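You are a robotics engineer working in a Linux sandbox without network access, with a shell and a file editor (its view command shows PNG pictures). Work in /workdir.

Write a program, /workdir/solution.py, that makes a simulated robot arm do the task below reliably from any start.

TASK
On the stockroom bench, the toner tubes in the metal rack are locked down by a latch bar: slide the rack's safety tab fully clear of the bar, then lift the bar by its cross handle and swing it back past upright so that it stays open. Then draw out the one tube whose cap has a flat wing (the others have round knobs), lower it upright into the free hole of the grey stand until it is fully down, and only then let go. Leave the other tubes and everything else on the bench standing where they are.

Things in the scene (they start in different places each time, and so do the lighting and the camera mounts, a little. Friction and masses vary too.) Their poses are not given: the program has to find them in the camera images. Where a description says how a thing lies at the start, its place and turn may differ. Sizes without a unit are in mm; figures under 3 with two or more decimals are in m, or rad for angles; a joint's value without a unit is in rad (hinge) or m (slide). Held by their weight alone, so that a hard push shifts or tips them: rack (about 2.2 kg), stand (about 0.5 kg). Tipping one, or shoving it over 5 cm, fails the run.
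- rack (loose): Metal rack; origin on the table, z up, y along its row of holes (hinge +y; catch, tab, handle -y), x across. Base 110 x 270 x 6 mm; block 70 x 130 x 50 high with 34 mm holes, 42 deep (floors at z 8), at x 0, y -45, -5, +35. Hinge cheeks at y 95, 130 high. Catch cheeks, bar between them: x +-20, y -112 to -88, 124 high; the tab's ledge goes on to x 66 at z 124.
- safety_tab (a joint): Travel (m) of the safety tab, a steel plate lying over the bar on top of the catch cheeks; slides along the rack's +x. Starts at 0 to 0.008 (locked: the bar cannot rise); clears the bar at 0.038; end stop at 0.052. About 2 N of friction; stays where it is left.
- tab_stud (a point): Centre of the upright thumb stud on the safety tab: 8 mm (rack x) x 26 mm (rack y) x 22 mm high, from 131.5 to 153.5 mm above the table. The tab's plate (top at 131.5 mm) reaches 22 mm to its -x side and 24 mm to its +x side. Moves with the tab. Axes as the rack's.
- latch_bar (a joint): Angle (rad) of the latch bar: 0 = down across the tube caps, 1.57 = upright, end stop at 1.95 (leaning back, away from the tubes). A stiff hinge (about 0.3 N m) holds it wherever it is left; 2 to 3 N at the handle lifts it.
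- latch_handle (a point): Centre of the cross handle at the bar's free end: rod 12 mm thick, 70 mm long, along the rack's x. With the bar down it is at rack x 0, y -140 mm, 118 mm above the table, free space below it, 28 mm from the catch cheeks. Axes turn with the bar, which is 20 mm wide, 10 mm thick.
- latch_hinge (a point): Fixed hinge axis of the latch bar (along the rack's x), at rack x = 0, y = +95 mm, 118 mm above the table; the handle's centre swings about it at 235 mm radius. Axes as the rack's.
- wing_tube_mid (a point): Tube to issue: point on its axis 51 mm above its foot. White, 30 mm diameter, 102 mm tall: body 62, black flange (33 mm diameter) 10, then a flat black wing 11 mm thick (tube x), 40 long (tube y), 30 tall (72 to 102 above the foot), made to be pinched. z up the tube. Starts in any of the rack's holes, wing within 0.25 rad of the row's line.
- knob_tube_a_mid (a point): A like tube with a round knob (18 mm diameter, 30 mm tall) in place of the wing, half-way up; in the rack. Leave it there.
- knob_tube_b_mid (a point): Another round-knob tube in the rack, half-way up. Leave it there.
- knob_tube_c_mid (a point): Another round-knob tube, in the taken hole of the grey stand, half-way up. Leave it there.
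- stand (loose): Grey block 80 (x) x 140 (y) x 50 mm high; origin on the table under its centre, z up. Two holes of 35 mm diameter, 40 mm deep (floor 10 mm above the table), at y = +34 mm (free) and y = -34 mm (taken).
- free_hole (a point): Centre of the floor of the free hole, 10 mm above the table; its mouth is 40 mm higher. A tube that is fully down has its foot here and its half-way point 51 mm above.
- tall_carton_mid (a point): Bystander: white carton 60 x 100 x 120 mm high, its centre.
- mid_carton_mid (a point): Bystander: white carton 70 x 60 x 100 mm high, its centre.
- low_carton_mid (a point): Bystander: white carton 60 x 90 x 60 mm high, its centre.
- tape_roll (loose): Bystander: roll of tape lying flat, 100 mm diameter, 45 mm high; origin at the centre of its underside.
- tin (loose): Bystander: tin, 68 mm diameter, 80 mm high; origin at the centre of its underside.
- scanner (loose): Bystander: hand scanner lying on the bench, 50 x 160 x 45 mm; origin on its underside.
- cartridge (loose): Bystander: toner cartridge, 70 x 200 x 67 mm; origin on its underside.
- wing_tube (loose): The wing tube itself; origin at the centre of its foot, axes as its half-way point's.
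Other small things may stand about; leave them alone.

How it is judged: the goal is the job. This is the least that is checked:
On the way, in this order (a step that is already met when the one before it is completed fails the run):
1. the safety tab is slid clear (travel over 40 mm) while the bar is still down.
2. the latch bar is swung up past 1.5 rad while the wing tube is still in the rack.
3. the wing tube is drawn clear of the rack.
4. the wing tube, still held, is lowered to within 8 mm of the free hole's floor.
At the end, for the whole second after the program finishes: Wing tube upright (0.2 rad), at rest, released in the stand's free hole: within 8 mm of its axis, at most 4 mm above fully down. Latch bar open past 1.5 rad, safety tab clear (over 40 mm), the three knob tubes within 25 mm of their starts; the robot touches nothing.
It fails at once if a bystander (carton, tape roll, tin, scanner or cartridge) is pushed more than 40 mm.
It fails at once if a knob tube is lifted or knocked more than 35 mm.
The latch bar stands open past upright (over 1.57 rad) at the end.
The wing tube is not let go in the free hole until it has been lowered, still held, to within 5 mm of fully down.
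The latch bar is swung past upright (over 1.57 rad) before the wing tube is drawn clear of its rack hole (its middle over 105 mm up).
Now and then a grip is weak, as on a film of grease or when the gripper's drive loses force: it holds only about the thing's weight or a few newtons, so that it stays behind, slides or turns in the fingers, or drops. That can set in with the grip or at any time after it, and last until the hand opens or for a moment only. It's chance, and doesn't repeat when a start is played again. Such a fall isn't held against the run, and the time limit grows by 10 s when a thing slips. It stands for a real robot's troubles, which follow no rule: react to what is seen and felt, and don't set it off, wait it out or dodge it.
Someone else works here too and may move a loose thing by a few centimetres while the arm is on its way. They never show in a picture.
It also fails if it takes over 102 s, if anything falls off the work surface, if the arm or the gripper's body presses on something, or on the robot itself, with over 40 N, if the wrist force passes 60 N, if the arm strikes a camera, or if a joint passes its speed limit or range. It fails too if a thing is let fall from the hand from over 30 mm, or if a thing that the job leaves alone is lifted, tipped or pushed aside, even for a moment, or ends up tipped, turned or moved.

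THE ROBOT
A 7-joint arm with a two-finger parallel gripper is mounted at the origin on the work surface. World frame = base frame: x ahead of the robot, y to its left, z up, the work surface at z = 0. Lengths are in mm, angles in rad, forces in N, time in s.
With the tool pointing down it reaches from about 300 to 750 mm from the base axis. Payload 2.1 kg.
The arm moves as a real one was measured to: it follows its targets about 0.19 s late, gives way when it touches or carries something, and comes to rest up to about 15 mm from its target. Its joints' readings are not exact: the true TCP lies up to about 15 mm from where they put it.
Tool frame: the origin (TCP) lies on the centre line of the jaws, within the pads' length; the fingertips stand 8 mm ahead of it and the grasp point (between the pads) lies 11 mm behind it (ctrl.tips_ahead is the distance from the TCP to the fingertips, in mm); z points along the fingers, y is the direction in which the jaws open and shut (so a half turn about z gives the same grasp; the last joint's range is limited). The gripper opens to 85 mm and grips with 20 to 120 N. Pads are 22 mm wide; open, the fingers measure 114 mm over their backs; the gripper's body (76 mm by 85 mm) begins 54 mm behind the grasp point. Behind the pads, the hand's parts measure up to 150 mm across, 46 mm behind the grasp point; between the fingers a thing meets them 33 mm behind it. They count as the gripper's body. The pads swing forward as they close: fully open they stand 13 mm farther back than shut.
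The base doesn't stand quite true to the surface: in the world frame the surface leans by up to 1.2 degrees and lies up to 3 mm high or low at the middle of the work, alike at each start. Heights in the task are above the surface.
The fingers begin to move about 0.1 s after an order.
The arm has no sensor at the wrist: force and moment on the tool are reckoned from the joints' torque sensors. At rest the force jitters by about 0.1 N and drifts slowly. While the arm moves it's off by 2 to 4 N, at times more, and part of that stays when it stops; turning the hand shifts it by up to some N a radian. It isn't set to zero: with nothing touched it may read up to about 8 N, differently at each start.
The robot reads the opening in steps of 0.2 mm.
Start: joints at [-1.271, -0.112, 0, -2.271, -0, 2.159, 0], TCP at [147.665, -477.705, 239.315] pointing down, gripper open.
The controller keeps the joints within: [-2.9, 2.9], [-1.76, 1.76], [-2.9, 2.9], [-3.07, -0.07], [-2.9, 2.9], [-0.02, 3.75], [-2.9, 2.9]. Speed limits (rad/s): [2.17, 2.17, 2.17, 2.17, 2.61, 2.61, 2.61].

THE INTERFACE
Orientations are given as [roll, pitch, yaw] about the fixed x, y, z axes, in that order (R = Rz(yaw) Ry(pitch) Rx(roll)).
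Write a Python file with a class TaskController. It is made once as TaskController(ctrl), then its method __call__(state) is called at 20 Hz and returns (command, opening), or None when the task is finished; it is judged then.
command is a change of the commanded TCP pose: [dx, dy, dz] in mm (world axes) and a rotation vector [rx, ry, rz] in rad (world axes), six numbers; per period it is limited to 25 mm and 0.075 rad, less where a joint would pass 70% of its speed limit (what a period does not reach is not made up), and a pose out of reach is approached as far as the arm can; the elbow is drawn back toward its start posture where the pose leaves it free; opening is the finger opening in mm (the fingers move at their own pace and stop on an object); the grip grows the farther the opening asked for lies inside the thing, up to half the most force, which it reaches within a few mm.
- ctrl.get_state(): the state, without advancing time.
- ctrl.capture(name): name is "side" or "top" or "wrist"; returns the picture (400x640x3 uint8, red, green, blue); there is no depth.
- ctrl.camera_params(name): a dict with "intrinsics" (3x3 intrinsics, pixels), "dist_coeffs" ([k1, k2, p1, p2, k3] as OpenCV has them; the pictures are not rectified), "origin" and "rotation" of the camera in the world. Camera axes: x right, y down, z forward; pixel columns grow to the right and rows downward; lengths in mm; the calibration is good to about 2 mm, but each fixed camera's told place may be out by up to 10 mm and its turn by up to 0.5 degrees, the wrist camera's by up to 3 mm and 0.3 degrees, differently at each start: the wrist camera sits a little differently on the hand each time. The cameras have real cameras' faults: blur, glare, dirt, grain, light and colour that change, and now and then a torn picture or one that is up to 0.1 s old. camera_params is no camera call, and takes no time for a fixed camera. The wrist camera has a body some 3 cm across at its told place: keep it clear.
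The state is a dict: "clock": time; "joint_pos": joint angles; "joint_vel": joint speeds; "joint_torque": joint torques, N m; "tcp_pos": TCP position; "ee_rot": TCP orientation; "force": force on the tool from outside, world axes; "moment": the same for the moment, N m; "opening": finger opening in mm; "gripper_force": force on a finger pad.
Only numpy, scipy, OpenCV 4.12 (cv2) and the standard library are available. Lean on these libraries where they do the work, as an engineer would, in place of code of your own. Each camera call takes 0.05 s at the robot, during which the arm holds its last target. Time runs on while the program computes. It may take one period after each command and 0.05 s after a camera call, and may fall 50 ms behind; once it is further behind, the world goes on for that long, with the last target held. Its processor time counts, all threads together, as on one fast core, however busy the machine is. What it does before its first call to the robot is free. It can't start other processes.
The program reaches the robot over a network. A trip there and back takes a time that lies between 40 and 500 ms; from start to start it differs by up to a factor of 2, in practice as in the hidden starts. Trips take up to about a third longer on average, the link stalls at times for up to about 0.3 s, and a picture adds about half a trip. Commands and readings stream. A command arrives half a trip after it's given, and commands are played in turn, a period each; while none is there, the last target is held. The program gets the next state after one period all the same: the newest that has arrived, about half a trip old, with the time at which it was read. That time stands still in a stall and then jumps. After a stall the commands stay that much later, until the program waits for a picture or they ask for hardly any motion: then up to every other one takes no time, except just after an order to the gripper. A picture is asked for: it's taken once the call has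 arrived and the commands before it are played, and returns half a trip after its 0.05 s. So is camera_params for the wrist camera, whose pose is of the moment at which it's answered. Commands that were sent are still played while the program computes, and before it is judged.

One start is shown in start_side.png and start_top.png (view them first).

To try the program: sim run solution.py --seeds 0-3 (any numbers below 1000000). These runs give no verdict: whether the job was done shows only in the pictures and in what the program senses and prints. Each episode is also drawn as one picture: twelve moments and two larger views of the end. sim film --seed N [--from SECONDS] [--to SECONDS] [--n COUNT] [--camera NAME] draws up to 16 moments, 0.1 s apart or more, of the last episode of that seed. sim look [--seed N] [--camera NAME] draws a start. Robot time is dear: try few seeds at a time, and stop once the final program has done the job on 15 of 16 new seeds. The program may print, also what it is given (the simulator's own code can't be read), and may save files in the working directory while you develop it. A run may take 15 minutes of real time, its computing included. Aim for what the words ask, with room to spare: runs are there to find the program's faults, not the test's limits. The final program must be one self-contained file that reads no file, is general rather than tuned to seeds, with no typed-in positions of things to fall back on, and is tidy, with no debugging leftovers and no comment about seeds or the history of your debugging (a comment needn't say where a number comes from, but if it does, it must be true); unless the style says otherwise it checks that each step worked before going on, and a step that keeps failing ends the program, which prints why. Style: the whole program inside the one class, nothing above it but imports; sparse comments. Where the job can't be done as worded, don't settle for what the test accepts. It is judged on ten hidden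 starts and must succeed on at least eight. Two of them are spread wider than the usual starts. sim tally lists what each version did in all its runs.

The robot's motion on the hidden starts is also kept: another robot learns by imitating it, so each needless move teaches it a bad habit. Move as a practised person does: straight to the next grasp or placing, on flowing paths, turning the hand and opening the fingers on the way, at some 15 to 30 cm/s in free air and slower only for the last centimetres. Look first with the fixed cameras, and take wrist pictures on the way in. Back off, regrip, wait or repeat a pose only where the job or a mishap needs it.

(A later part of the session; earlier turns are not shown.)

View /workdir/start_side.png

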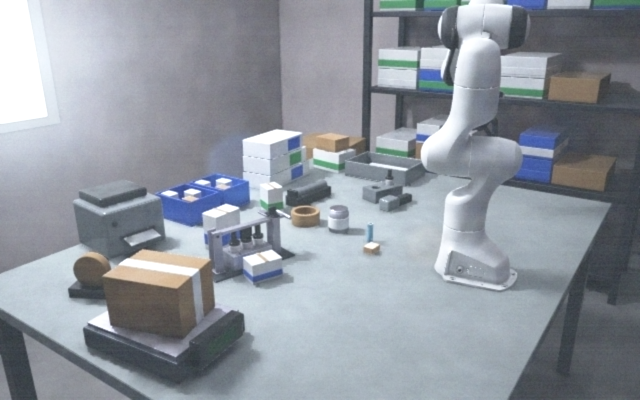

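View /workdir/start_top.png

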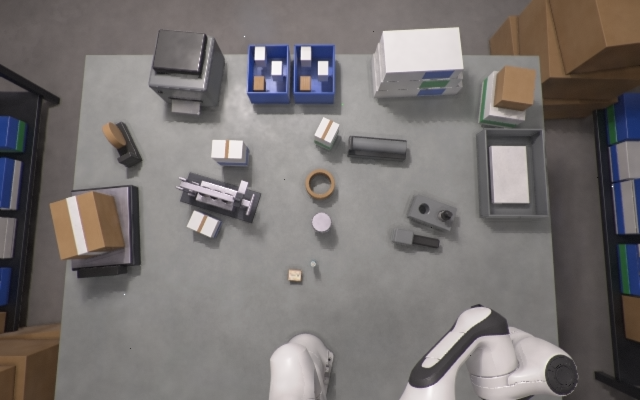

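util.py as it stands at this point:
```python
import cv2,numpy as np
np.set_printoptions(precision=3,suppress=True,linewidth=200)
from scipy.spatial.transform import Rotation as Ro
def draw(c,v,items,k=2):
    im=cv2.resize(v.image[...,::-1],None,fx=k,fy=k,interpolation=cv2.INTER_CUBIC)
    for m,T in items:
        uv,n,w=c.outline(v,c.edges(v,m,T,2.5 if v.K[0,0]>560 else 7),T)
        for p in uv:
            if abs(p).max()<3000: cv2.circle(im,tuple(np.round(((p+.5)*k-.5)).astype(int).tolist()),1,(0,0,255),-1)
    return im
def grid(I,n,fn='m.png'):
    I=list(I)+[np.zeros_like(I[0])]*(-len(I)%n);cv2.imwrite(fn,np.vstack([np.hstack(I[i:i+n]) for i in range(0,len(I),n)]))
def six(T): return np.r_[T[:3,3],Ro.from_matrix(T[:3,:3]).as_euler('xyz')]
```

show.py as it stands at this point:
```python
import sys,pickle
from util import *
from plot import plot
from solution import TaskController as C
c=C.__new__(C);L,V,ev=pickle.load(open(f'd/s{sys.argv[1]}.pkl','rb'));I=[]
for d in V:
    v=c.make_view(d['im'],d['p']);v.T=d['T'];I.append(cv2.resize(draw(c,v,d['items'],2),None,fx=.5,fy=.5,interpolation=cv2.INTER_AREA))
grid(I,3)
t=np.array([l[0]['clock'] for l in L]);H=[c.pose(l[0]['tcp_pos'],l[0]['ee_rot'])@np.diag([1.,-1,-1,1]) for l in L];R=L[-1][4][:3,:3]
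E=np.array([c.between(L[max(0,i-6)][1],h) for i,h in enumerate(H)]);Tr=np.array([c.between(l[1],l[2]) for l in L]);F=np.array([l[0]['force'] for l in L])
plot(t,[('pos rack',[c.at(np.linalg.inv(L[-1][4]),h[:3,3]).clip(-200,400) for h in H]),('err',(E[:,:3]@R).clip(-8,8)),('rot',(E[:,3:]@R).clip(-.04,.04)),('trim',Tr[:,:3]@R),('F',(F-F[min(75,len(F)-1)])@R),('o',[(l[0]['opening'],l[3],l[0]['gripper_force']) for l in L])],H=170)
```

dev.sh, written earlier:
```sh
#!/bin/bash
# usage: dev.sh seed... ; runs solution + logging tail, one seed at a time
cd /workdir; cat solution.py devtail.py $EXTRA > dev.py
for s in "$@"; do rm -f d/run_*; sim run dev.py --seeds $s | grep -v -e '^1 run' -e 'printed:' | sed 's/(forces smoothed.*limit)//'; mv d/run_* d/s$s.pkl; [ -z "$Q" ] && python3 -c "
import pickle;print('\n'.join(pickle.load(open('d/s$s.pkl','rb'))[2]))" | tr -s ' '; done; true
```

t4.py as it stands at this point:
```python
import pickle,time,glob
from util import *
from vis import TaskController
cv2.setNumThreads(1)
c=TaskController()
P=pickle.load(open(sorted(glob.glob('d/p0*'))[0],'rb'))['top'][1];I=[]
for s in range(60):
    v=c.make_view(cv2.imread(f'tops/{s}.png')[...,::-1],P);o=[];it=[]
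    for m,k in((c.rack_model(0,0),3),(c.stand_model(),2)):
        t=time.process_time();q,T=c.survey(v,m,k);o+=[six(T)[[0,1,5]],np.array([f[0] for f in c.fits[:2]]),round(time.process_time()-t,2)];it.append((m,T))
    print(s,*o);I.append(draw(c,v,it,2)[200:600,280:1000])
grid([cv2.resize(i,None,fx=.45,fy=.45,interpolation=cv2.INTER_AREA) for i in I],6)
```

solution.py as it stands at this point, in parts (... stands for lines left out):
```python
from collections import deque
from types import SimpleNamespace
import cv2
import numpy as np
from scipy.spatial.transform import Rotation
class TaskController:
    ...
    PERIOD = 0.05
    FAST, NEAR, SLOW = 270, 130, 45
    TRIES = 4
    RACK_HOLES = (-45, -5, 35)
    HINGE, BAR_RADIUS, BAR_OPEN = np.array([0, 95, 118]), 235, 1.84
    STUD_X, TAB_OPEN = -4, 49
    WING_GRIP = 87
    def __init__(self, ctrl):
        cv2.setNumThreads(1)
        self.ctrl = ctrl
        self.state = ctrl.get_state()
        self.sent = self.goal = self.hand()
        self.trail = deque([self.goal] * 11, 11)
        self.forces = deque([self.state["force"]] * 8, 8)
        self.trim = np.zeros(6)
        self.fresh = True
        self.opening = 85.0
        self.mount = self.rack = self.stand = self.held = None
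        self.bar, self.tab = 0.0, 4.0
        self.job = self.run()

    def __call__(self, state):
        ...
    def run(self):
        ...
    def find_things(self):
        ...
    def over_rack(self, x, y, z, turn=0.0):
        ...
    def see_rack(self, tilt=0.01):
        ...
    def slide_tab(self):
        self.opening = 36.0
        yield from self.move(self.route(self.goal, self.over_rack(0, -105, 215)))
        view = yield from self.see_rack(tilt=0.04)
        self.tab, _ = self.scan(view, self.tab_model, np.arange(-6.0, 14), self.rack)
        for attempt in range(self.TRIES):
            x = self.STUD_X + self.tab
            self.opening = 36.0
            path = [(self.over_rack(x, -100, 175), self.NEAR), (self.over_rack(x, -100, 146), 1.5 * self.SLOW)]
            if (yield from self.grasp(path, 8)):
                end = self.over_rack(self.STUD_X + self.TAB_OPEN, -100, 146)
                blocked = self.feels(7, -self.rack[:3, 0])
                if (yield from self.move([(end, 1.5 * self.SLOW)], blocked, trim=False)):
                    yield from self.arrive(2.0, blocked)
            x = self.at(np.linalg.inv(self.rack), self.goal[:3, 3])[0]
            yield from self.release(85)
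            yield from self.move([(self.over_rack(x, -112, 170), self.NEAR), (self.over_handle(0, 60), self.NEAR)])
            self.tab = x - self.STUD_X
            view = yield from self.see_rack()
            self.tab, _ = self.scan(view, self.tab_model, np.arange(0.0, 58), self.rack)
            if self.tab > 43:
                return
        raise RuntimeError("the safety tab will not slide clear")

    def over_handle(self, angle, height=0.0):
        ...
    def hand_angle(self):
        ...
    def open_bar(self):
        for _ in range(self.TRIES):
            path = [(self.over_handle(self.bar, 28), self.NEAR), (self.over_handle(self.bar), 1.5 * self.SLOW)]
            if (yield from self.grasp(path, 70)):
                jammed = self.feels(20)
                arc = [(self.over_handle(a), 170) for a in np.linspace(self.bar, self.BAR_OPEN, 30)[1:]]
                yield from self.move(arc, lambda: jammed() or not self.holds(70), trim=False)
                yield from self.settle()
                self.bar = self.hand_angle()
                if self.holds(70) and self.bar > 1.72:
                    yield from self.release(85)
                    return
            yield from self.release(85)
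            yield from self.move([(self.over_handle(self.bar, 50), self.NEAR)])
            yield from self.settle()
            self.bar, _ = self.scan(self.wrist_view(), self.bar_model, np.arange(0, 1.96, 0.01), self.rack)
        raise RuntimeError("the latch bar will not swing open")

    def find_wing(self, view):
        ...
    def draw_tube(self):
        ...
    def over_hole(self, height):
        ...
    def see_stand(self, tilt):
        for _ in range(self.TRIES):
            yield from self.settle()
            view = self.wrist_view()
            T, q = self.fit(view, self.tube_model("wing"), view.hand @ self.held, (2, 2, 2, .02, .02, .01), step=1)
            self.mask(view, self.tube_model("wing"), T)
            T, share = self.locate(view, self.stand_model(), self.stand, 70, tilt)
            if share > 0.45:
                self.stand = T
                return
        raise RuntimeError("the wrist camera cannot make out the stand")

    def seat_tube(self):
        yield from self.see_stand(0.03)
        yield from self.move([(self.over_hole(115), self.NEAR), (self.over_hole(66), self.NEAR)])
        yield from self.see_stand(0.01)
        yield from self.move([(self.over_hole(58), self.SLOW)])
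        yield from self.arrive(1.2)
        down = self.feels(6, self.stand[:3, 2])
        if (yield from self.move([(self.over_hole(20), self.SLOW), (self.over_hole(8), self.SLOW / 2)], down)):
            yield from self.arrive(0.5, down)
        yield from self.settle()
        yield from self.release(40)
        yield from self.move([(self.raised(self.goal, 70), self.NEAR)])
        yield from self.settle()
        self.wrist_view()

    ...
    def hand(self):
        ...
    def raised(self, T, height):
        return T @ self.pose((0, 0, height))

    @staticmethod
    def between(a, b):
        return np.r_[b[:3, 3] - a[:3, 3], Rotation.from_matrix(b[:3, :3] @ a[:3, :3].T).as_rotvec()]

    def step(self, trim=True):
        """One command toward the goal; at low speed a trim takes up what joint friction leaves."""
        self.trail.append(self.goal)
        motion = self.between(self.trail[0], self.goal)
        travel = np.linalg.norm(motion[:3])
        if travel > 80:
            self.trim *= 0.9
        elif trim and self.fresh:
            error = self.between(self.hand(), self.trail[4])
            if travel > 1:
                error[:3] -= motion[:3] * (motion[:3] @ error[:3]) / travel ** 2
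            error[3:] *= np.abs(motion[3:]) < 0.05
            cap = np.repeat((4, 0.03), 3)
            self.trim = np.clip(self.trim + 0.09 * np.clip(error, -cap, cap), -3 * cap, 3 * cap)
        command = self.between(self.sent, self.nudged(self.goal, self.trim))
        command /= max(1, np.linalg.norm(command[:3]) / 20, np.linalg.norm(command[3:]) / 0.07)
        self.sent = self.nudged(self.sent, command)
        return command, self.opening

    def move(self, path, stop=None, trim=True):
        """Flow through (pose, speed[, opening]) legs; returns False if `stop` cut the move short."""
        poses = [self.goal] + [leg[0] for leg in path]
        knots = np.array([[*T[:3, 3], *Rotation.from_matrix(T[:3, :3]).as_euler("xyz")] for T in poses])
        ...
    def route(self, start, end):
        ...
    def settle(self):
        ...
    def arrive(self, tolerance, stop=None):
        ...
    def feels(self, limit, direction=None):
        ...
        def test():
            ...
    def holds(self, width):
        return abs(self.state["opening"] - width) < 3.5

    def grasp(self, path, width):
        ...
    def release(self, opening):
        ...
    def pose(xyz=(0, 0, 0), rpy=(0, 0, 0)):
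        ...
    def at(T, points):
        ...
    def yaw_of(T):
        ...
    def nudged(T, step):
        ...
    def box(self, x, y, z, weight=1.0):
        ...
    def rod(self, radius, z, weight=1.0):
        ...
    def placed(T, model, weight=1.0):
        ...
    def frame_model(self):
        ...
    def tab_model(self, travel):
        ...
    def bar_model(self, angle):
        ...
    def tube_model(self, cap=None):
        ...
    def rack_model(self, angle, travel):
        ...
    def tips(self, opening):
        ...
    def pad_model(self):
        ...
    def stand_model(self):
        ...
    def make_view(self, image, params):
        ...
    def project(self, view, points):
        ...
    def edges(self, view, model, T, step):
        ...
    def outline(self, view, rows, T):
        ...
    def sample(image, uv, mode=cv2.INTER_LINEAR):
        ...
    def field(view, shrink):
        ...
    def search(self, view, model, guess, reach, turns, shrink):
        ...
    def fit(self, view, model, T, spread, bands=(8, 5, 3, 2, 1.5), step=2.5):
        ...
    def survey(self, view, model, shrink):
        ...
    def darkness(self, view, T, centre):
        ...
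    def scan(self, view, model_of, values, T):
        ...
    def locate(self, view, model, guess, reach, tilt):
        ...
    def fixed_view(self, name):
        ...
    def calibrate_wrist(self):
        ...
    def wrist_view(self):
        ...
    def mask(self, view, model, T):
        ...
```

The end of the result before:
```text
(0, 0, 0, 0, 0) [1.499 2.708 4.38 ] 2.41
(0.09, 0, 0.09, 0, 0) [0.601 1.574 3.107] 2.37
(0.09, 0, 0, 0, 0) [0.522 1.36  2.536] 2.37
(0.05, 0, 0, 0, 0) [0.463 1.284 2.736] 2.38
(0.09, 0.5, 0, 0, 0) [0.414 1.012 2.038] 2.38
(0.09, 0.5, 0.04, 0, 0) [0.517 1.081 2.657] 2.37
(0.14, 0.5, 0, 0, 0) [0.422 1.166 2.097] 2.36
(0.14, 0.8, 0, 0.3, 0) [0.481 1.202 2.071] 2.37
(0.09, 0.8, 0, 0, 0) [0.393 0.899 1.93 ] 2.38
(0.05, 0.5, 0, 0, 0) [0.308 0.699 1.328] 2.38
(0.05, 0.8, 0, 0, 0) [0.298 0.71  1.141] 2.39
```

```bash
cd /workdir; cat > ed.py <<'E'
import re
class Ed:
    def __enter__(s): s.s=open('solution.py').read();return s
    def __exit__(s,e,*a):
        if not e: open('solution.py','w').write(s.s)
    def r(s,a,b): assert a in s.s,a;s.s=s.s.replace(a,b)
    def m(s,name,new):
        m=re.search(r'    def %s\(.*?\n(?=\n    (def |@|# )|\Z)'%name,s.s,re.S);s.s=s.s[:m.start()]+(new.strip('\n')+'\n' if new else '')+s.s[m.end()+(not new):]
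E
python3 - <<'E'
from ed import Ed
with Ed() as e:
    e.m('step','''
    def step(self, trim=True):
        """One command toward the goal. At low speed a PI trim takes up what joint friction leaves."""
        self.trail.append(self.goal)
        point = np.zeros(3) if self.held is None else self.held[:3, 3]
        motion = self.at(self.goal, point) - self.at(self.trail[0], point)
        travel = np.linalg.norm(motion)
        error = self.at(self.trail[3], point) - self.at(self.hand(), point)
        if travel > 1:
            error -= motion * (motion @ error) / travel ** 2  # along the path it is only lag
        error = np.clip(error, -4, 4) * (trim and self.fresh and travel < 80)
        self.drift = np.clip(self.drift * (1 if travel < 80 else 0.9) + 0.06 * error, -10, 10)
        self.push += 0.4 * (0.6 * error + 2.5 * motion / (travel + 3) - self.push)
        command = self.between(self.sent, self.nudged(self.goal, (*(self.drift + self.push), 0, 0, 0)))
        command /= max(1, np.linalg.norm(command[:3]) / 20, np.linalg.norm(command[3:]) / 0.07)
        self.sent = self.nudged(self.sent, command)
        return command, self.opening
''')
    e.r("self.trim = np.zeros(6)","self.drift, self.push = np.zeros(3), np.zeros(3)")
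    e.m('grasp','''
    def grasp(self, path, width, squeeze=7.0):
        bumped = self.feels(8)
        if not ((yield from self.move(path, bumped)) and (yield from self.arrive(6, bumped))):
            self.goal = self.raised(self.hand(), 2)
            return False
        self.opening = width - squeeze
        firm = 0
        for _ in range(30):
            yield self.step(trim=self.state["opening"] > width + 8)
            firm = firm + self.fresh if self.holds(width) else 0
            if firm == 2:
                return True
        return False
''')
    e.m('arrive','''
    def arrive(self, tolerance, stop):
        for _ in range(40):
            if stop():
                break
            if np.linalg.norm(self.state["tcp_pos"] - self.goal[:3, 3]) < tolerance:
                return True
            yield self.step()
        return False
''')
    e.r('''width) < 3.5''','''width) < 3.5 and self.state["gripper_force"] > 0''')
    e.m('settle','''
    def settle(self, trim=True):
        """Let the lagging arm come to rest."""
        for tick in range(25):
            before = self.state
            yield self.step(trim)
            elapsed = self.state["clock"] - before["clock"]
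            if tick >= 2 and np.linalg.norm(self.state["tcp_pos"] - before["tcp_pos"]) < 35 * elapsed:
                return
''')
    e.r('''                if (yield from self.move([(end, 1.5 * self.SLOW)], blocked, trim=False)):
                    yield from self.arrive(2.0, blocked)
            x = self.at(np.linalg.inv(self.rack), self.goal[:3, 3])[0]
            yield from self.release(85)
            yield from self.move([(self.over_rack(x, -112, 170), self.NEAR), (self.over_handle(0, 60), self.NEAR)])
''','''                yield from self.move([(end, 1.5 * self.SLOW)], blocked, trim=False)
                yield from self.settle(trim=False)
            yield from self.release(85)
            x = self.at(np.linalg.inv(self.rack), self.state["tcp_pos"])[0]
            yield from self.move([(self.over_rack(x, -100, 156), self.NEAR), (self.over_rack(x - 25, -108, 185), self.NEAR)])
''')
    e.r("-4, 49","-4, 56")
    e.r("path = [(self.over_handle(self.bar, 28), self.NEAR),","path = [(self.over_handle(self.bar, 50), self.NEAR), (self.over_handle(self.bar, 25), self.NEAR),")
    e.r("self.grasp(path, 70)","self.grasp(path, 70, 1.5)")
    e.r("self.over_handle(a), 170","self.over_handle(a, -5 * np.sin(a) ** 4), 170")
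    e.r('''trim=False)
                yield from self.settle()''','''trim=False)
                yield from self.settle(trim=False)''')
    e.r('''            self.mask(view, self.tube_model("wing"), T)
''','''            self.mask(view, self.tube_model("wing"), T)
            self.held = np.linalg.inv(view.hand) @ T
''')
    e.r('''        yield from self.move([(self.over_hole(58), self.SLOW)])
        yield from self.arrive(1.2)
''','')
    e.r('''        if (yield from self.move([(self.over_hole(20), self.SLOW), (self.over_hole(8), self.SLOW / 2)], down)):
            yield from self.arrive(0.5, down)
''','''        yield from self.move([(self.over_hole(45), 30), (self.over_hole(3), self.SLOW)], down)
''')
E
cat > x1.py <<'E'
_B2=TaskController
class TaskController(_B2):
    def grasp(s,p,w,*a):
        r=yield from super().grasp(p,w,*a)
        if w==70:
            for o in (67,68,69,69.3,69.6,69.9,70.2,69):
                s.opening=o
                for _ in range(9): yield s.step(False)
                s.say(o,s.state['opening'],s.state['gripper_force'])
        return r
E
cat > t11.py <<'E'
import pickle,glob
from util import *
from solution import TaskController as C
c=C.__new__(C);P=pickle.load(open(sorted(glob.glob('d/p0*'))[0],'rb'))['top'][1];o=[]
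for s in range(60):
    v=c.make_view(cv2.imread(f'tops/{s}.png')[...,::-1].copy(),P);m=c.rack_model(0,0)
    q,R=max(c.survey(v,m,3),key=lambda f:f[0]);sp=(5,5,.01,1e-4,1e-4,.05);I=np.eye(4)
    A,_=c.fit(v,c.placed(I,m[:1],0)+m[1:],R,sp,(2,1.5,1));B,_=c.fit(v,m[:1]+c.placed(I,m[1:],0),A,sp,(2,1.5,1));o.append(six(np.linalg.inv(A)@B))
print(np.percentile(o,[25,50,75],axis=0))
E
python3 t11.py; EXTRA=x1.py ./dev.sh 1; python3 show.py 1
```

View /workdir/m2.png

```text
[[-0.347 -2.006  0.     0.    -0.    -0.002]
 [ 0.536 -0.097  0.     0.    -0.     0.003]
 [ 1.78   1.851  0.     0.    -0.     0.005]]
seed 1: ran (30.85 s, 0.92 s of it while the program computed)
  peaks : {'wrist_N': 9.5, 'joint_speed': 0.29}
    Done: the latch is open and the wing tube stands in the free hole.
seed 1 drawn, picture: /workdir/pics/film_5_1.png
0.75 fit [-0.466 -0.171 1.905 -0. -0. 0. ] 0.65
4.22 locate [505.07 110.832 0.412 -0.017 -0.029 0.318] d [ 19.161 -20.843 0.412] q 0.89 cpu 0.25
4.22 scan [2. 0.39]
5.98 grasp 8 True 6.6 62N [ 0.185 -2.12 -0.661 0.002 -0.01 -0.01 ]
7.28 release 6.6 [ 46.64 -99.521 144.735 -0.009 -0.01 1.576]
8.89 locate [502.388 114.946 -0.508 -0.013 -0.027 0.329] d [-2.682 4.114 -0.92 ] q 0.78 cpu 0.23
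8.89 scan [49. 0.448]
10.76 grasp 70 True 69.1 33N [ 0.231 0.763 -0.793 0.006 0.01 -0.002]
11.20 67 68.445 66.59156799316406
11.66 68 68.445 66.59217238426208
12.12 69 69.121 36.382232308387756
12.56 69.3 69.45899999999999 25.47348976135254
13.02 69.6 69.628 14.541344940662384
13.47 69.9 69.966 3.5850606858730316
13.91 70.2 70.13499999999999 0.0
14.37 69 69.45899999999999 24.722046554088593
17.56 release 69.5 [ 3.289 152.509 335.086 -0.021 0.02 1.589]
19.71 locate [504.949 116.394 1.463 -0.019 -0.032 0.344] d [2.561 1.448 1.971] q 0.89 cpu 0.07
19.71 wing [-0. 35. 8. -0.002 0.001 -0.05 ] [ 0.178 -0.041 -0.133]
21.68 grasp 11 True 10.0 61N [ 0.375 0.03 -0.57 0.01 -0.011 0.007]
25.09 fit [-0.306 3.319 1.564 -0.011 0.001 0.001] 0.82
25.09 locate [ 576.35 -245.703 9.266 0.002 -0.014 -0.229] d [ 18.14 -21.813 9.266] q 0.89 cpu 0.07
26.56 fit [-0.029 -0.064 0.178 -0. -0. -0. ] 0.81
26.56 locate [ 575.998 -247.307 10.609 -0.003 -0.015 -0.242] d [-0.352 -1.603 1.344] q 0.79 cpu 0.02
27.67 move stopped [-9.071 8.37 10.628] 9.970999999999998
27.82 release 10.0 [ 1.842 35.125 44.297 0.006 0.01 0.532]
```

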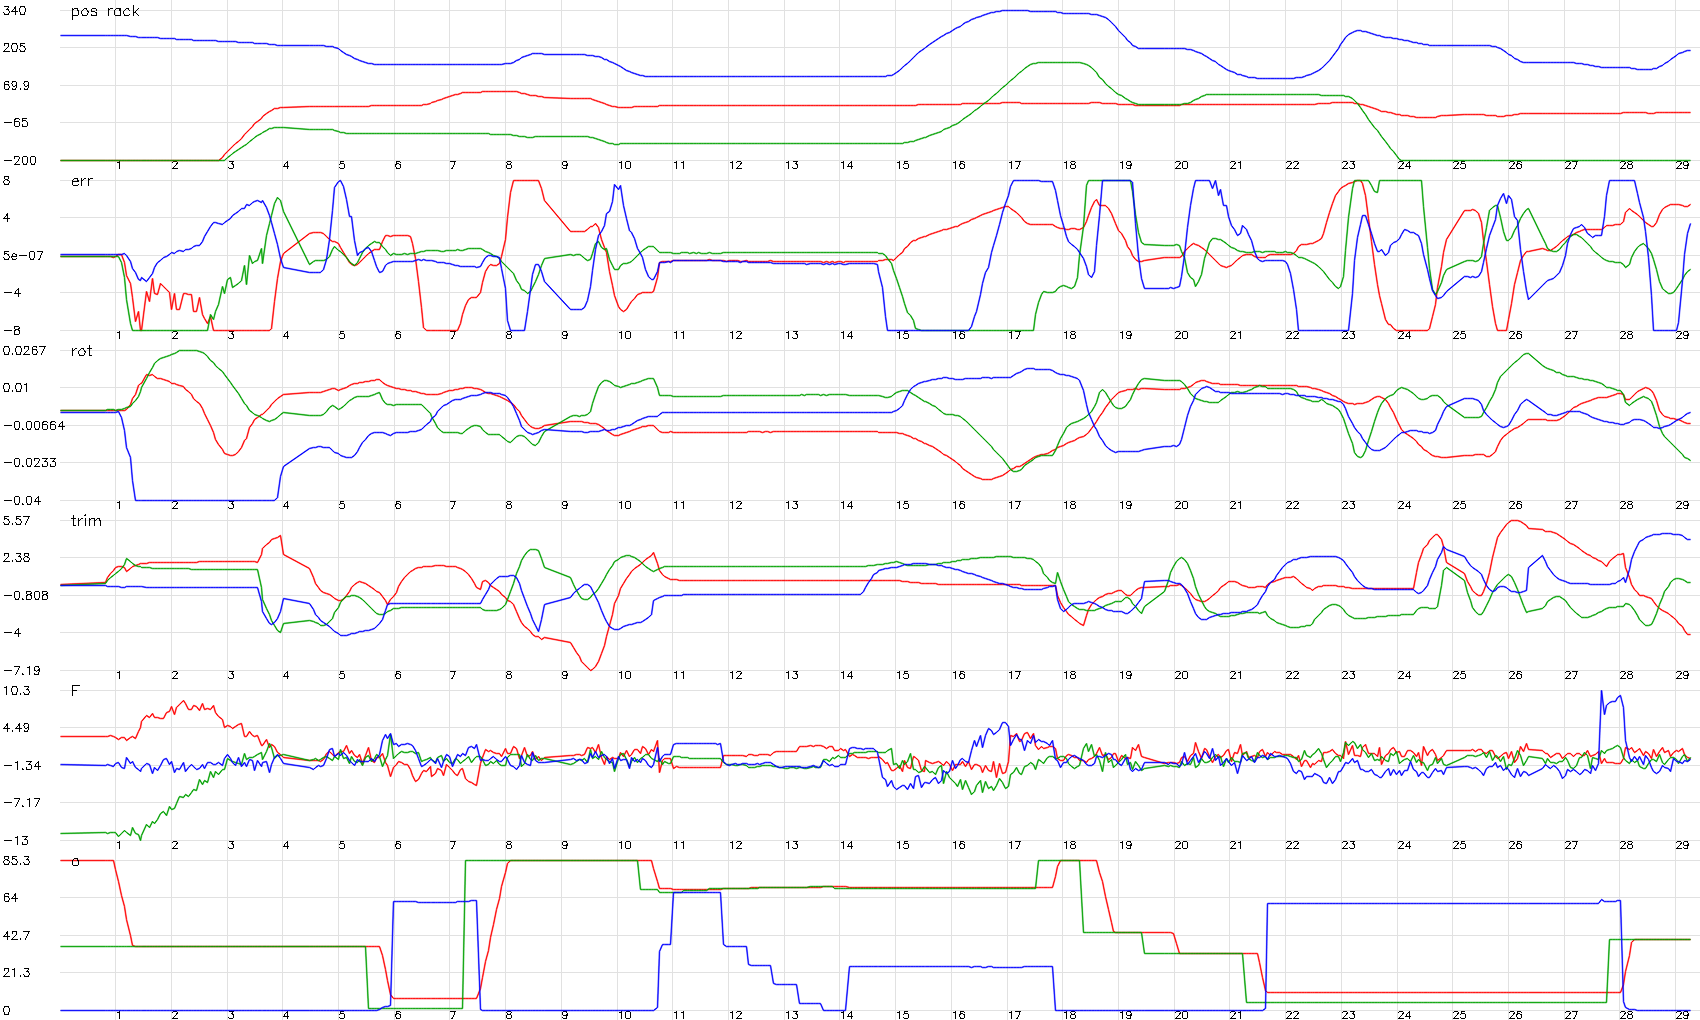

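```bash
cd /workdir; cat > zoom.py <<'E'
import sys,pickle
from util import *
from solution import TaskController as C
c=C.__new__(C);I=[]
for a in sys.argv[1:]:
    s,i=a.split(':');d=pickle.load(open(f'd/s{s}.pkl','rb'))[1][int(i)]
    v=c.make_view(d['im'],d['p']);v.T=d['T'];v.image=(255*(v.image/255.)**.7).astype(np.uint8);I.append(draw(c,v,d['items'],2)[:,200:1200])
grid(I,2)
E
python3 zoom.py 1:2 1:3 1:4 1:6;sim film --seed 1 --from 26.4 --to 28.2 --n 9 --camera wrist
```

View /workdir/m.png

View /workdir/pics/part_2_1.png

```text
picture: /workdir/pics/part_2_1.png
```

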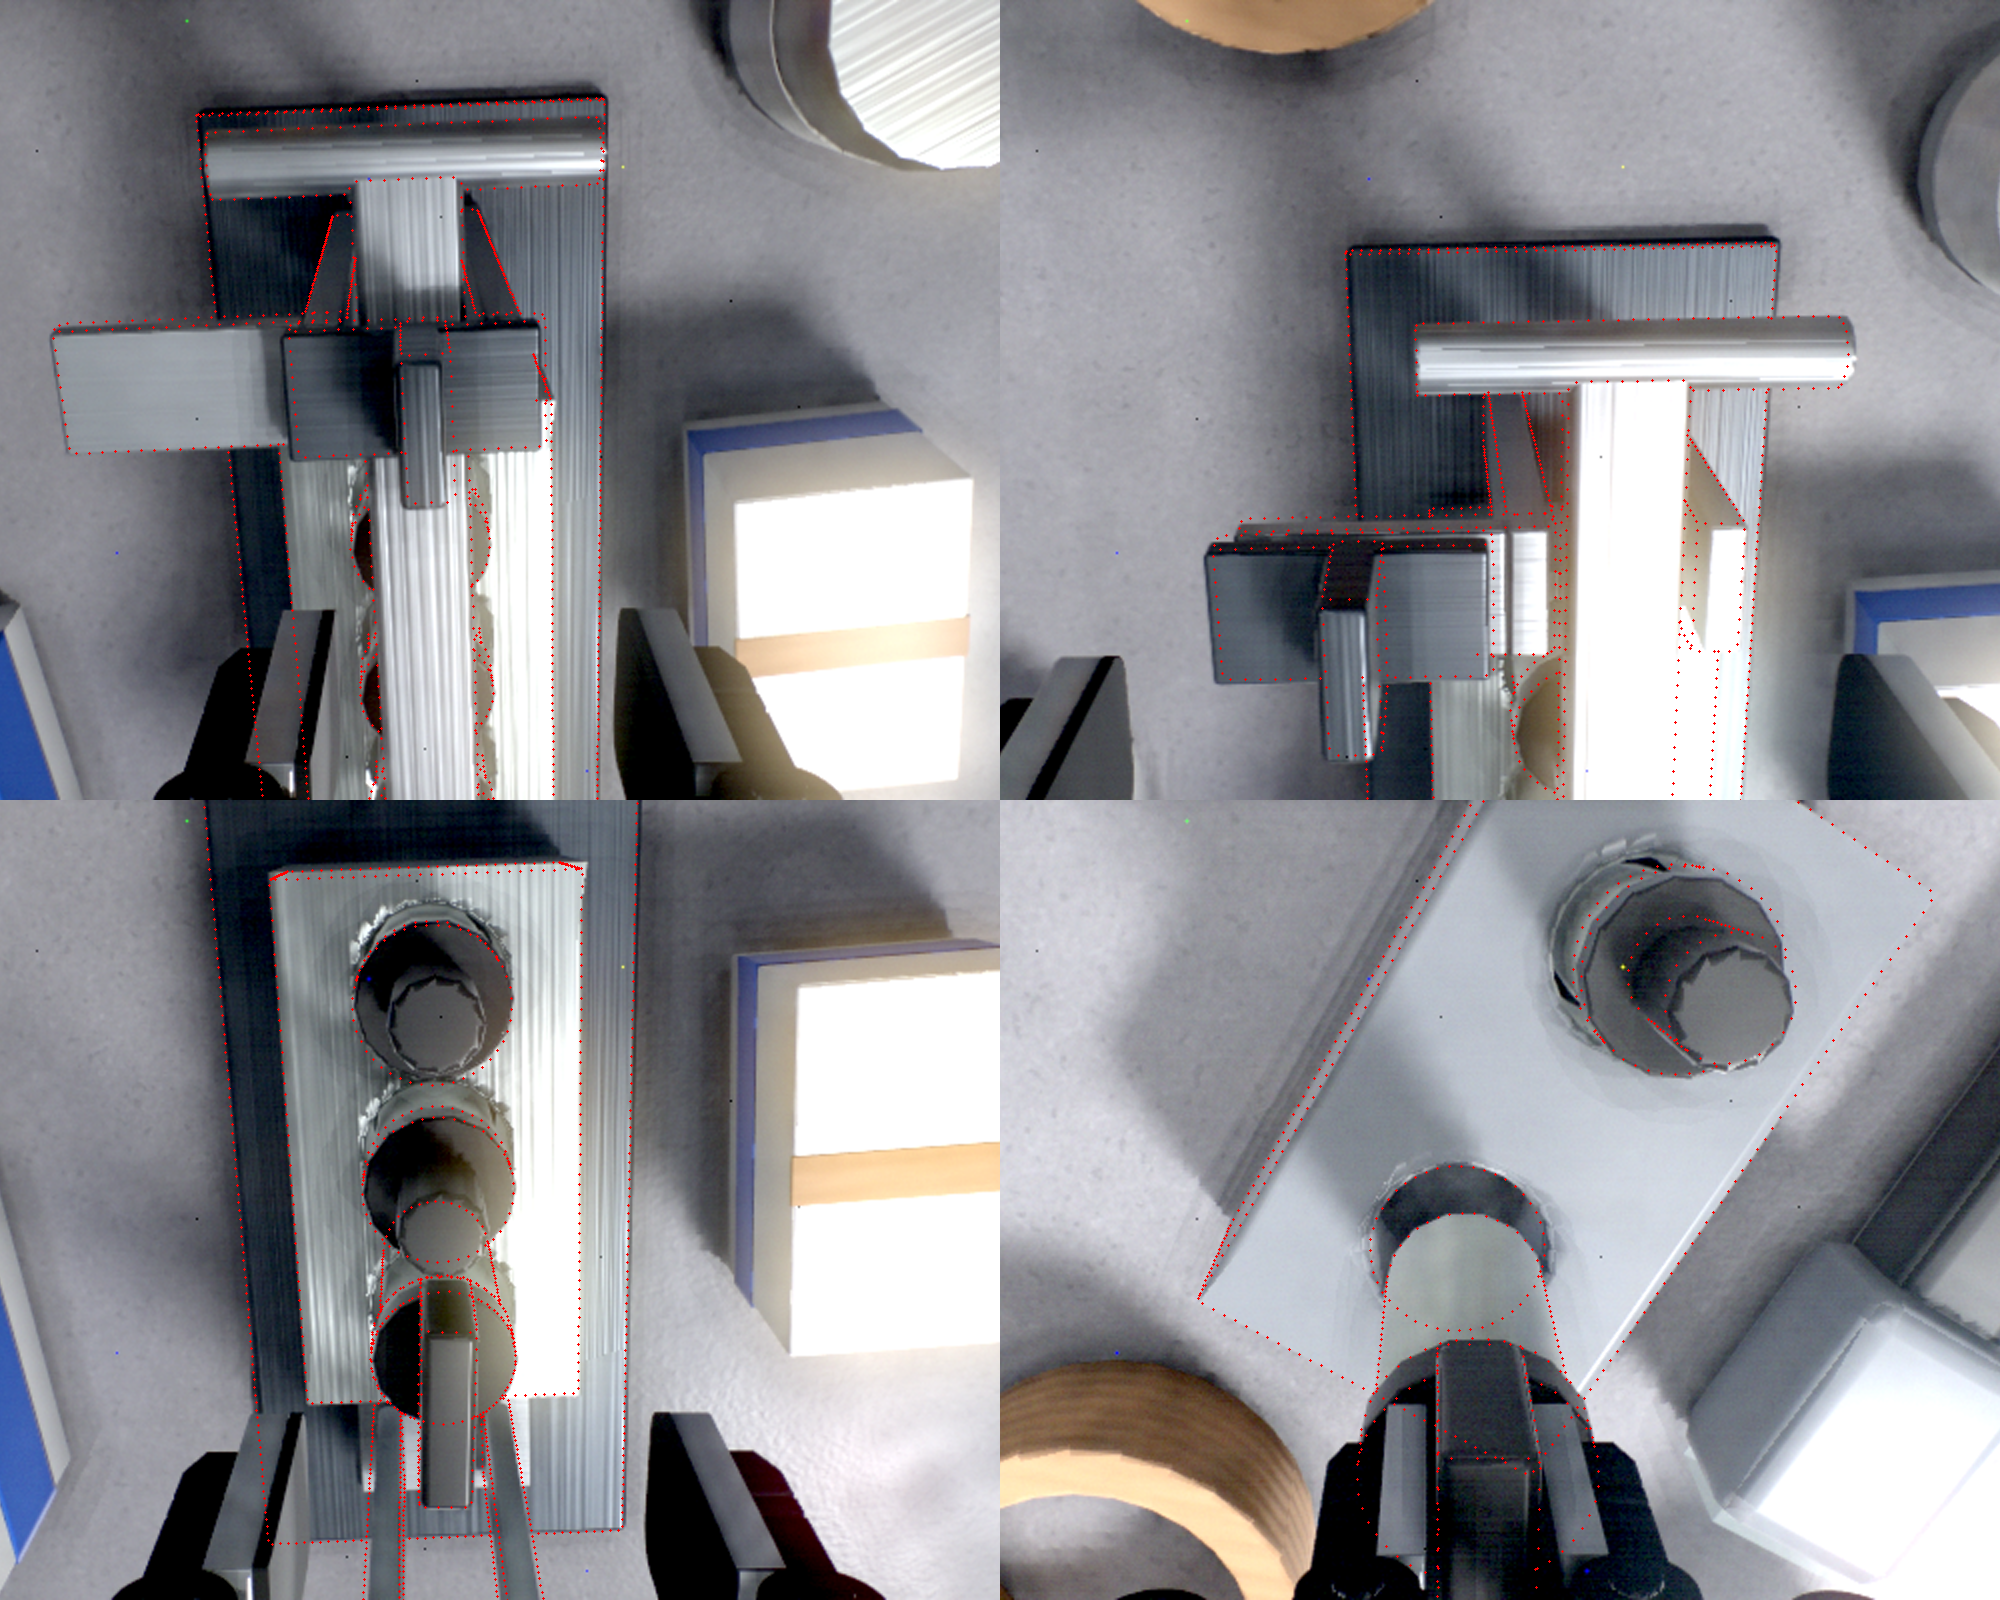

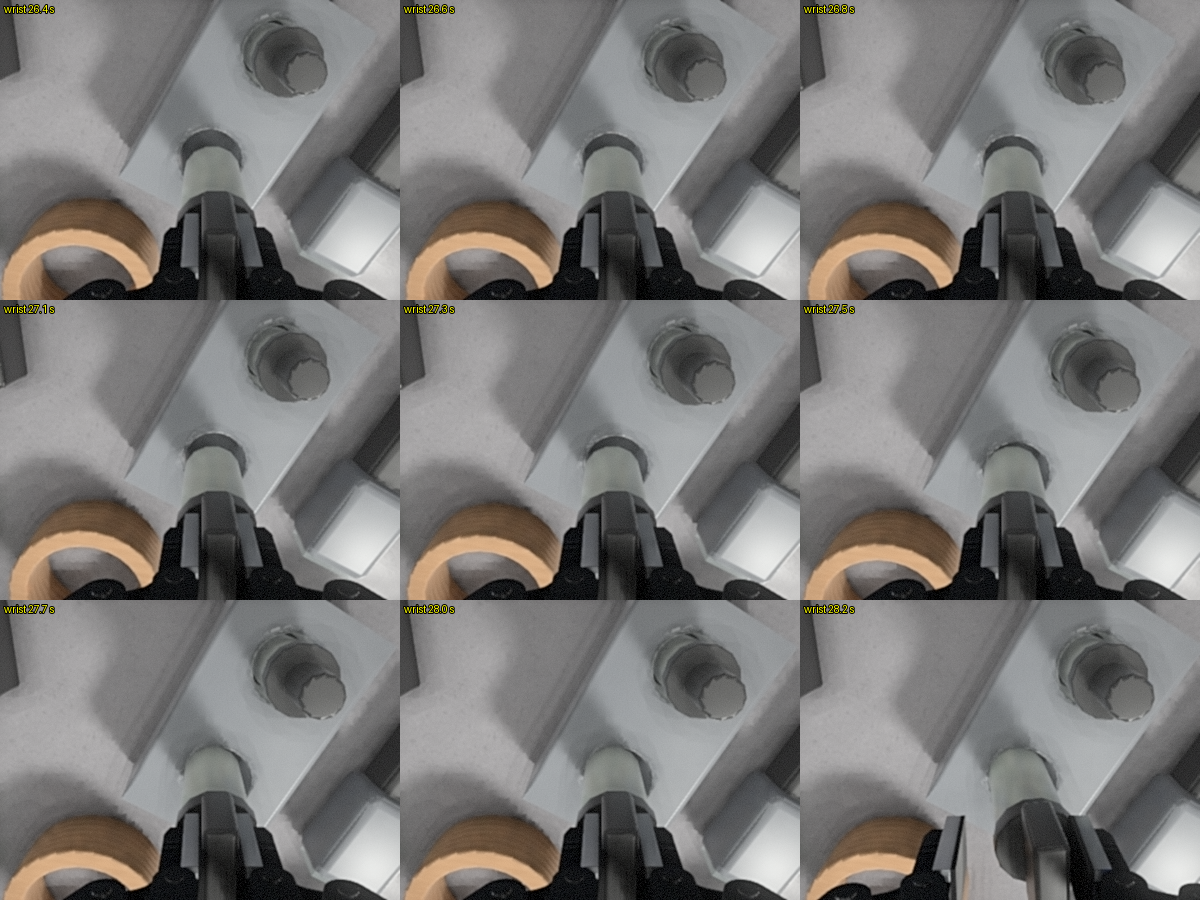

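```bash
cd /workdir; sed -i 's/self.grasp(path, 70, 1.5)/self.grasp(path, 70, 0.8)/' solution.py; cat > x2.py <<'E'
_B2=TaskController
class TaskController(_B2):
    def wait(s,n=10):
        for _ in range(n): yield s.step(False)
    def grasp(s,p,w,*a):
        if w==11:
            yield from s.wait();yield from s.see_rack()
            for l in p[:2]:
                yield from s.move([l]);yield from s.wait();yield from s.see_rack()
        r=yield from super().grasp(p[-1:] if w==11 else p,w,*a)
        if w==11: yield from s.wait();yield from s.see_rack()
        return r
    def seat_tube(s):
        yield from s.see_stand(.03);yield from s.wait();yield from s.see_stand(.03)
        for z in (100,70,58,52,40,15,-5):
            yield from s.move([(s.over_hole(z),40)]);yield from s.wait();s.say('foot before',_six(np.linalg.inv(s.stand)@s.hand()@s.held),s.state['force']);yield from s.see_stand(.01)
            s.say('foot',_six(np.linalg.inv(s.stand)@s.hand()@s.held))
E
EXTRA=x2.py ./dev.sh 1 2
```

```text
seed 1: ran (39.68 s, 1.28 s of it while the program computed)
  peaks : {'wrist_N': 8.07, 'joint_speed': 0.29}
    Done: the latch is open and the wing tube stands in the free hole.
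seed 1 drawn, picture: /workdir/pics/film_6_1.png
0.79 fit [-0.47 -0.142 1.873 -0. -0. 0. ] 0.61
4.32 locate [504.931 111.394 0.576 -0.017 -0.028 0.318] d [ 19.022 -20.281 0.576] q 0.88 cpu 0.23
4.32 scan [4. 0.417]
6.10 grasp 8 True 6.6 62N [ 0.221 -2.24 -0.871 0.003 -0.01 -0.011]
7.35 release 6.6 [ 46.12 -99.617 144.605 -0.009 -0.01 1.576]
8.96 locate [502.369 114.945 -0.693 -0.013 -0.025 0.328] d [-2.562 3.551 -1.269] q 0.72 cpu 0.26
8.96 scan [50. 0.449]
10.85 grasp 70 True 69.6 11N [ 0.17 1.176 -1.417 0.008 0.009 -0.003]
14.07 release 69.5 [ 2.751 153.746 334.164 -0.018 0.019 1.588]
16.11 locate [505.229 116.291 1.559 -0.018 -0.033 0.344] d [2.86 1.345 2.252] q 0.89 cpu 0.06
16.11 wing [ 0. 35. 8. -0.002 0.001 -0.05 ] [ 0.2 -0.064 -0.151]
17.02 locate [505.394 116.218 1.798 -0.017 -0.033 0.343] d [ 0.165 -0.073 0.239] q 0.90 cpu 0.07
18.59 locate [504.584 118.242 1.895 -0.019 -0.03 0.345] d [-0.81 2.024 0.097] q 0.91 cpu 0.06
20.15 locate [503.235 119.964 2.25 -0.017 -0.028 0.347] d [-1.349 1.721 0.355] q 0.88 cpu 0.07
21.45 grasp 11 True 10.0 61N [-0.391 -0.026 0.382 0.011 -0.011 0.006]
22.31 locate [502.445 120.372 2.244 -0.019 -0.025 0.347] d [-0.79 0.408 -0.005] q 0.82 cpu 0.07
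25.77 fit [-0.219 3.771 1.485 -0.01 0.001 0.001] 0.80
25.77 locate [ 576.508 -245.715 9.327 0.003 -0.017 -0.229] d [ 18.298 -21.825 9.327] q 0.92 cpu 0.08
26.69 fit [ 0.011 0.057 0.176 0.002 -0. 0. ] 0.83
26.69 locate [ 575.961 -246.316 8.944 0.004 -0.029 -0.23 ] d [-0.546 -0.601 -0.383] q 0.90 cpu 0.02
28.48 foot before [ -4.446 34.131 101.314 -0.004 0.021 0.517] [-6.058 6.558 -1.433]
28.87 fit [ 0.018 -0.019 -0.106 -0.001 -0.001 0. ] 0.80
28.87 locate [ 576.047 -246.579 9.903 -0.002 -0.028 -0.237] d [ 0.086 -0.263 0.959] q 0.80 cpu 0.02
28.87 foot [ -4.697 35.268 100.355 0.003 0.015 0.526]
30.37 foot before [ 1.222 36.042 70.278 0.007 0.013 0.527] [-7.152 8.424 -1.366]
30.72 fit [-0.116 -0.049 0.011 -0.001 0.001 0. ] 0.81
30.72 locate [ 574.946 -246.641 9.181 -0.005 -0.026 -0.239] d [-1.101 -0.062 -0.722] q 0.81 cpu 0.03
30.72 foot [ 1.902 36.018 71.021 0.009 0.01 0.529]
31.82 foot before [ 1.194 36.238 58.729 0.012 0.009 0.528] [-8.459 7.818 -1.539]
32.17 fit [-0.037 -0.008 0.042 0. 0.001 0. ] 0.80
32.17 locate [ 574.751 -246.528 9.513 -0.009 -0.021 -0.239] d [-0.196 0.113 0.333] q 0.82 cpu 0.02
32.17 foot [ 1.054 35.66 58.546 0.013 0.003 0.527]
33.07 foot before [ 0.52 36.207 53.441 0.015 0.007 0.53 ] [-7.312 7.038 -0.605]
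33.40 fit [ 0.019 -0.018 0.089 0. -0. 0. ] 0.81
33.40 locate [ 574.703 -246.479 9.638 -0.011 -0.018 -0.238] d [-0.048 0.049 0.124] q 0.80 cpu 0.02
33.40 foot [ 0.371 35.364 53.453 0.015 0.003 0.529]
34.50 foot before [ 0.241 35.05 40.106 0.015 0.007 0.532] [-7.211 6.545 -0.548]
34.86 fit [-0.061 0.221 0.151 0.004 0.001 0. ] 0.84
34.86 locate [ 574.818 -245.648 9.839 -0.013 -0.013 -0.236] d [0.115 0.831 0.201] q 0.80 cpu 0.02
34.86 foot [ 0.073 34.104 40.174 0.019 0.003 0.53 ]
36.26 foot before [-0.82 34.835 15.014 0.018 0.008 0.536] [-7.56 7.93 -0.531]
36.61 fit [ 0.029 0.062 0.26 0.003 -0. 0. ] 0.66
36.61 locate [ 574.753 -244.836 9.789 -0.015 -0.013 -0.235] d [-0.065 0.812 -0.05 ] q 0.86 cpu 0.02
36.61 foot [-0.538 34.088 15.325 0.022 0.006 0.535]
37.91 foot before [ 0.385 34.251 7.007 0.018 0.006 0.538] [-8.305 9.648 4.96 ]
38.25 fit [-0.069 0.503 0.221 0.009 0.001 0.001] 0.65
38.25 locate [ 575.179 -244.755 9.585 -0.01 -0.015 -0.241] d [ 0.426 0.081 -0.204] q 0.80 cpu 0.02
38.25 foot [-0.469 34.517 7.312 0.024 0.01 0.545]
seed 2: ran (41.58 s, 1.34 s of it while the program computed)
  peaks : {'wrist_N': 13.11, 'joint_speed': 0.46}
    Done: the latch is open and the wing tube stands in the free hole.
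seed 2 drawn, picture: /workdir/pics/film_7_2.png
0.69 fit [ 0.164 -0.126 1.186 0. 0. -0. ] 0.67
4.43 locate [557.622 235.705 0.227 -0.016 -0.034 -0.272] d [-0.78 -8.397 0.227] q 0.79 cpu 0.25
4.43 scan [4. 0.383]
6.19 grasp 8 True 6.6 61N [-0.167 -1.384 -0.639 0.011 -0.005 0.004]
7.39 release 6.6 [ 45.031 -100.911 144.678 -0.002 -0.007 1.562]
8.97 locate [557.216 238.322 2.993 -0.004 -0.029 -0.272] d [-0.405 2.617 2.766] q 0.77 cpu 0.29
8.97 scan [51. 0.398]
11.49 grasp 70 True 69.5 18N [-1.154 1.21 2.393 -0.006 0.011 -0.006]
14.79 release 69.5 [ 3.275 160.063 336.36 -0.019 -0.031 1.583]
17.08 locate [559.491 238.183 6.504 0.001 -0.035 -0.269] d [ 2.275 -0.139 3.511] q 0.76 cpu 0.08
17.08 wing [-0. 35. 8. -0.007 -0.001 -0.2 ] [ 0.102 -0.091 -0.245]
18.02 locate [559.715 238.94 4.489 0.001 -0.037 -0.268] d [ 0.223 0.757 -2.014] q 0.75 cpu 0.06
19.68 locate [559.917 241.068 5.307 0.006 -0.033 -0.267] d [0.202 2.128 0.818] q 0.81 cpu 0.08
21.22 locate [558.091 241.48 4.719 0.006 -0.033 -0.265] d [-1.826 0.412 -0.588] q 0.86 cpu 0.07
22.52 grasp 11 True 9.8 62N [-1.075 0.93 1.036 -0.001 0.014 0.018]
23.36 locate [557.096 239.676 3.321 -0.011 -0.023 -0.272] d [-0.995 -1.804 -1.398] q 0.85 cpu 0.08
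27.53 fit [-0.194 2.198 0.461 -0.007 -0. 0.003] 0.70
27.53 locate [ 471.115 -329.716 3.693 0.012 -0.012 -0.096] d [ -2.756 -10.627 3.693] q 0.84 cpu 0.06
28.48 fit [-0.333 1.311 -0.246 0.018 0.004 0.003] 0.83
28.48 locate [ 469.215 -329.711 3.172 0.013 -0.011 -0.101] d [-1.899 0.005 -0.521] q 0.84 cpu 0.02
30.13 foot before [-1.025 32.781 98.348 -0.018 0.016 -0.369] [-2.582 1.898 -3.194]
30.47 fit [-0.447 0.914 -0.169 0.013 0.006 0.002] 0.81
30.47 locate [ 468.673 -329.054 2.298 0.012 -0.011 -0.076] d [-0.542 0.657 -0.874] q 0.82 cpu 0.02
30.47 foot [ 1.028 34.733 98.856 -0.002 0.022 -0.39 ]
32.02 foot before [ 0.521 36.182 68.8 -0.001 0.015 -0.387] [-3.852 2.451 -3.703]
32.61 fit [-0.097 0.195 -0.221 0.003 0.001 0.001] 0.82
32.61 locate [ 468.387 -329.17 2.667 0.01 -0.012 -0.075] d [-0.286 -0.116 0.369] q 0.85 cpu 0.01
32.61 foot [ 1.158 36.703 68.185 0.005 0.016 -0.388]
33.66 foot before [ 1.306 36.441 57.238 0.006 0.013 -0.388] [-3.162 1.859 -3.14 ]
34.01 fit [-0.011 0.211 -0.189 0.002 -0. 0.001] 0.83
34.01 locate [ 468.471 -329.04 2.832 0.007 -0.013 -0.075] d [0.084 0.13 0.165] q 0.85 cpu 0.02
34.01 foot [ 1.175 36.015 56.965 0.012 0.015 -0.389]
34.91 foot before [ 1.26 36.181 52.406 0.01 0.013 -0.386] [-3.279 1.271 -3.964]
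35.31 fit [ 0.002 0.119 -0.218 0.001 -0. 0.001] 0.85
35.31 locate [ 468.696 -329.017 2.759 0.004 -0.013 -0.075] d [ 0.224 0.024 -0.073] q 0.85 cpu 0.02
35.31 foot [ 0.875 35.612 52.402 0.014 0.014 -0.385]
36.37 foot before [ 0.154 35.243 39.158 0.011 0.013 -0.38 ] [-4.103 2.79 -3.306]
36.70 fit [ 0.05 0.379 -0.1 0.005 -0.001 0.001] 0.86
36.70 locate [ 469.125 -328.333 8.509 0.003 -0.017 -0.079] d [0.43 0.684 5.75 ] q 0.76 cpu 0.02
36.70 foot [-0.267 34.637 33.284 0.015 0.017 -0.375]
37.95 foot before [-0.221 34.376 14.163 0.01 0.013 -0.372] [-2.006 1.614 -2.352]
38.38 fit [-0.063 0.293 -0.008 0.004 0.001 0.001] 0.71
38.38 locate [ 470.241 -327.447 7.016 0.006 -0.027 -0.073] d [ 1.115 0.886 -1.493] q 0.78 cpu 0.17
38.38 foot [-0.849 33.711 15.572 0.007 0.022 -0.377]
39.83 foot before [ 1.862 32.567 10.531 0.007 0.01 -0.377] [-6.471 3.278 8.948]
40.17 fit [-0.234 0.147 0.046 0.002 0.002 0.001] 0.68
40.17 locate [ 470.462 -326.809 6.808 0.008 -0.032 -0.073] d [ 0.221 0.637 -0.208] q 0.78 cpu 0.02
40.17 foot [ 1.583 32.174 10.686 0.005 0.016 -0.377]
```

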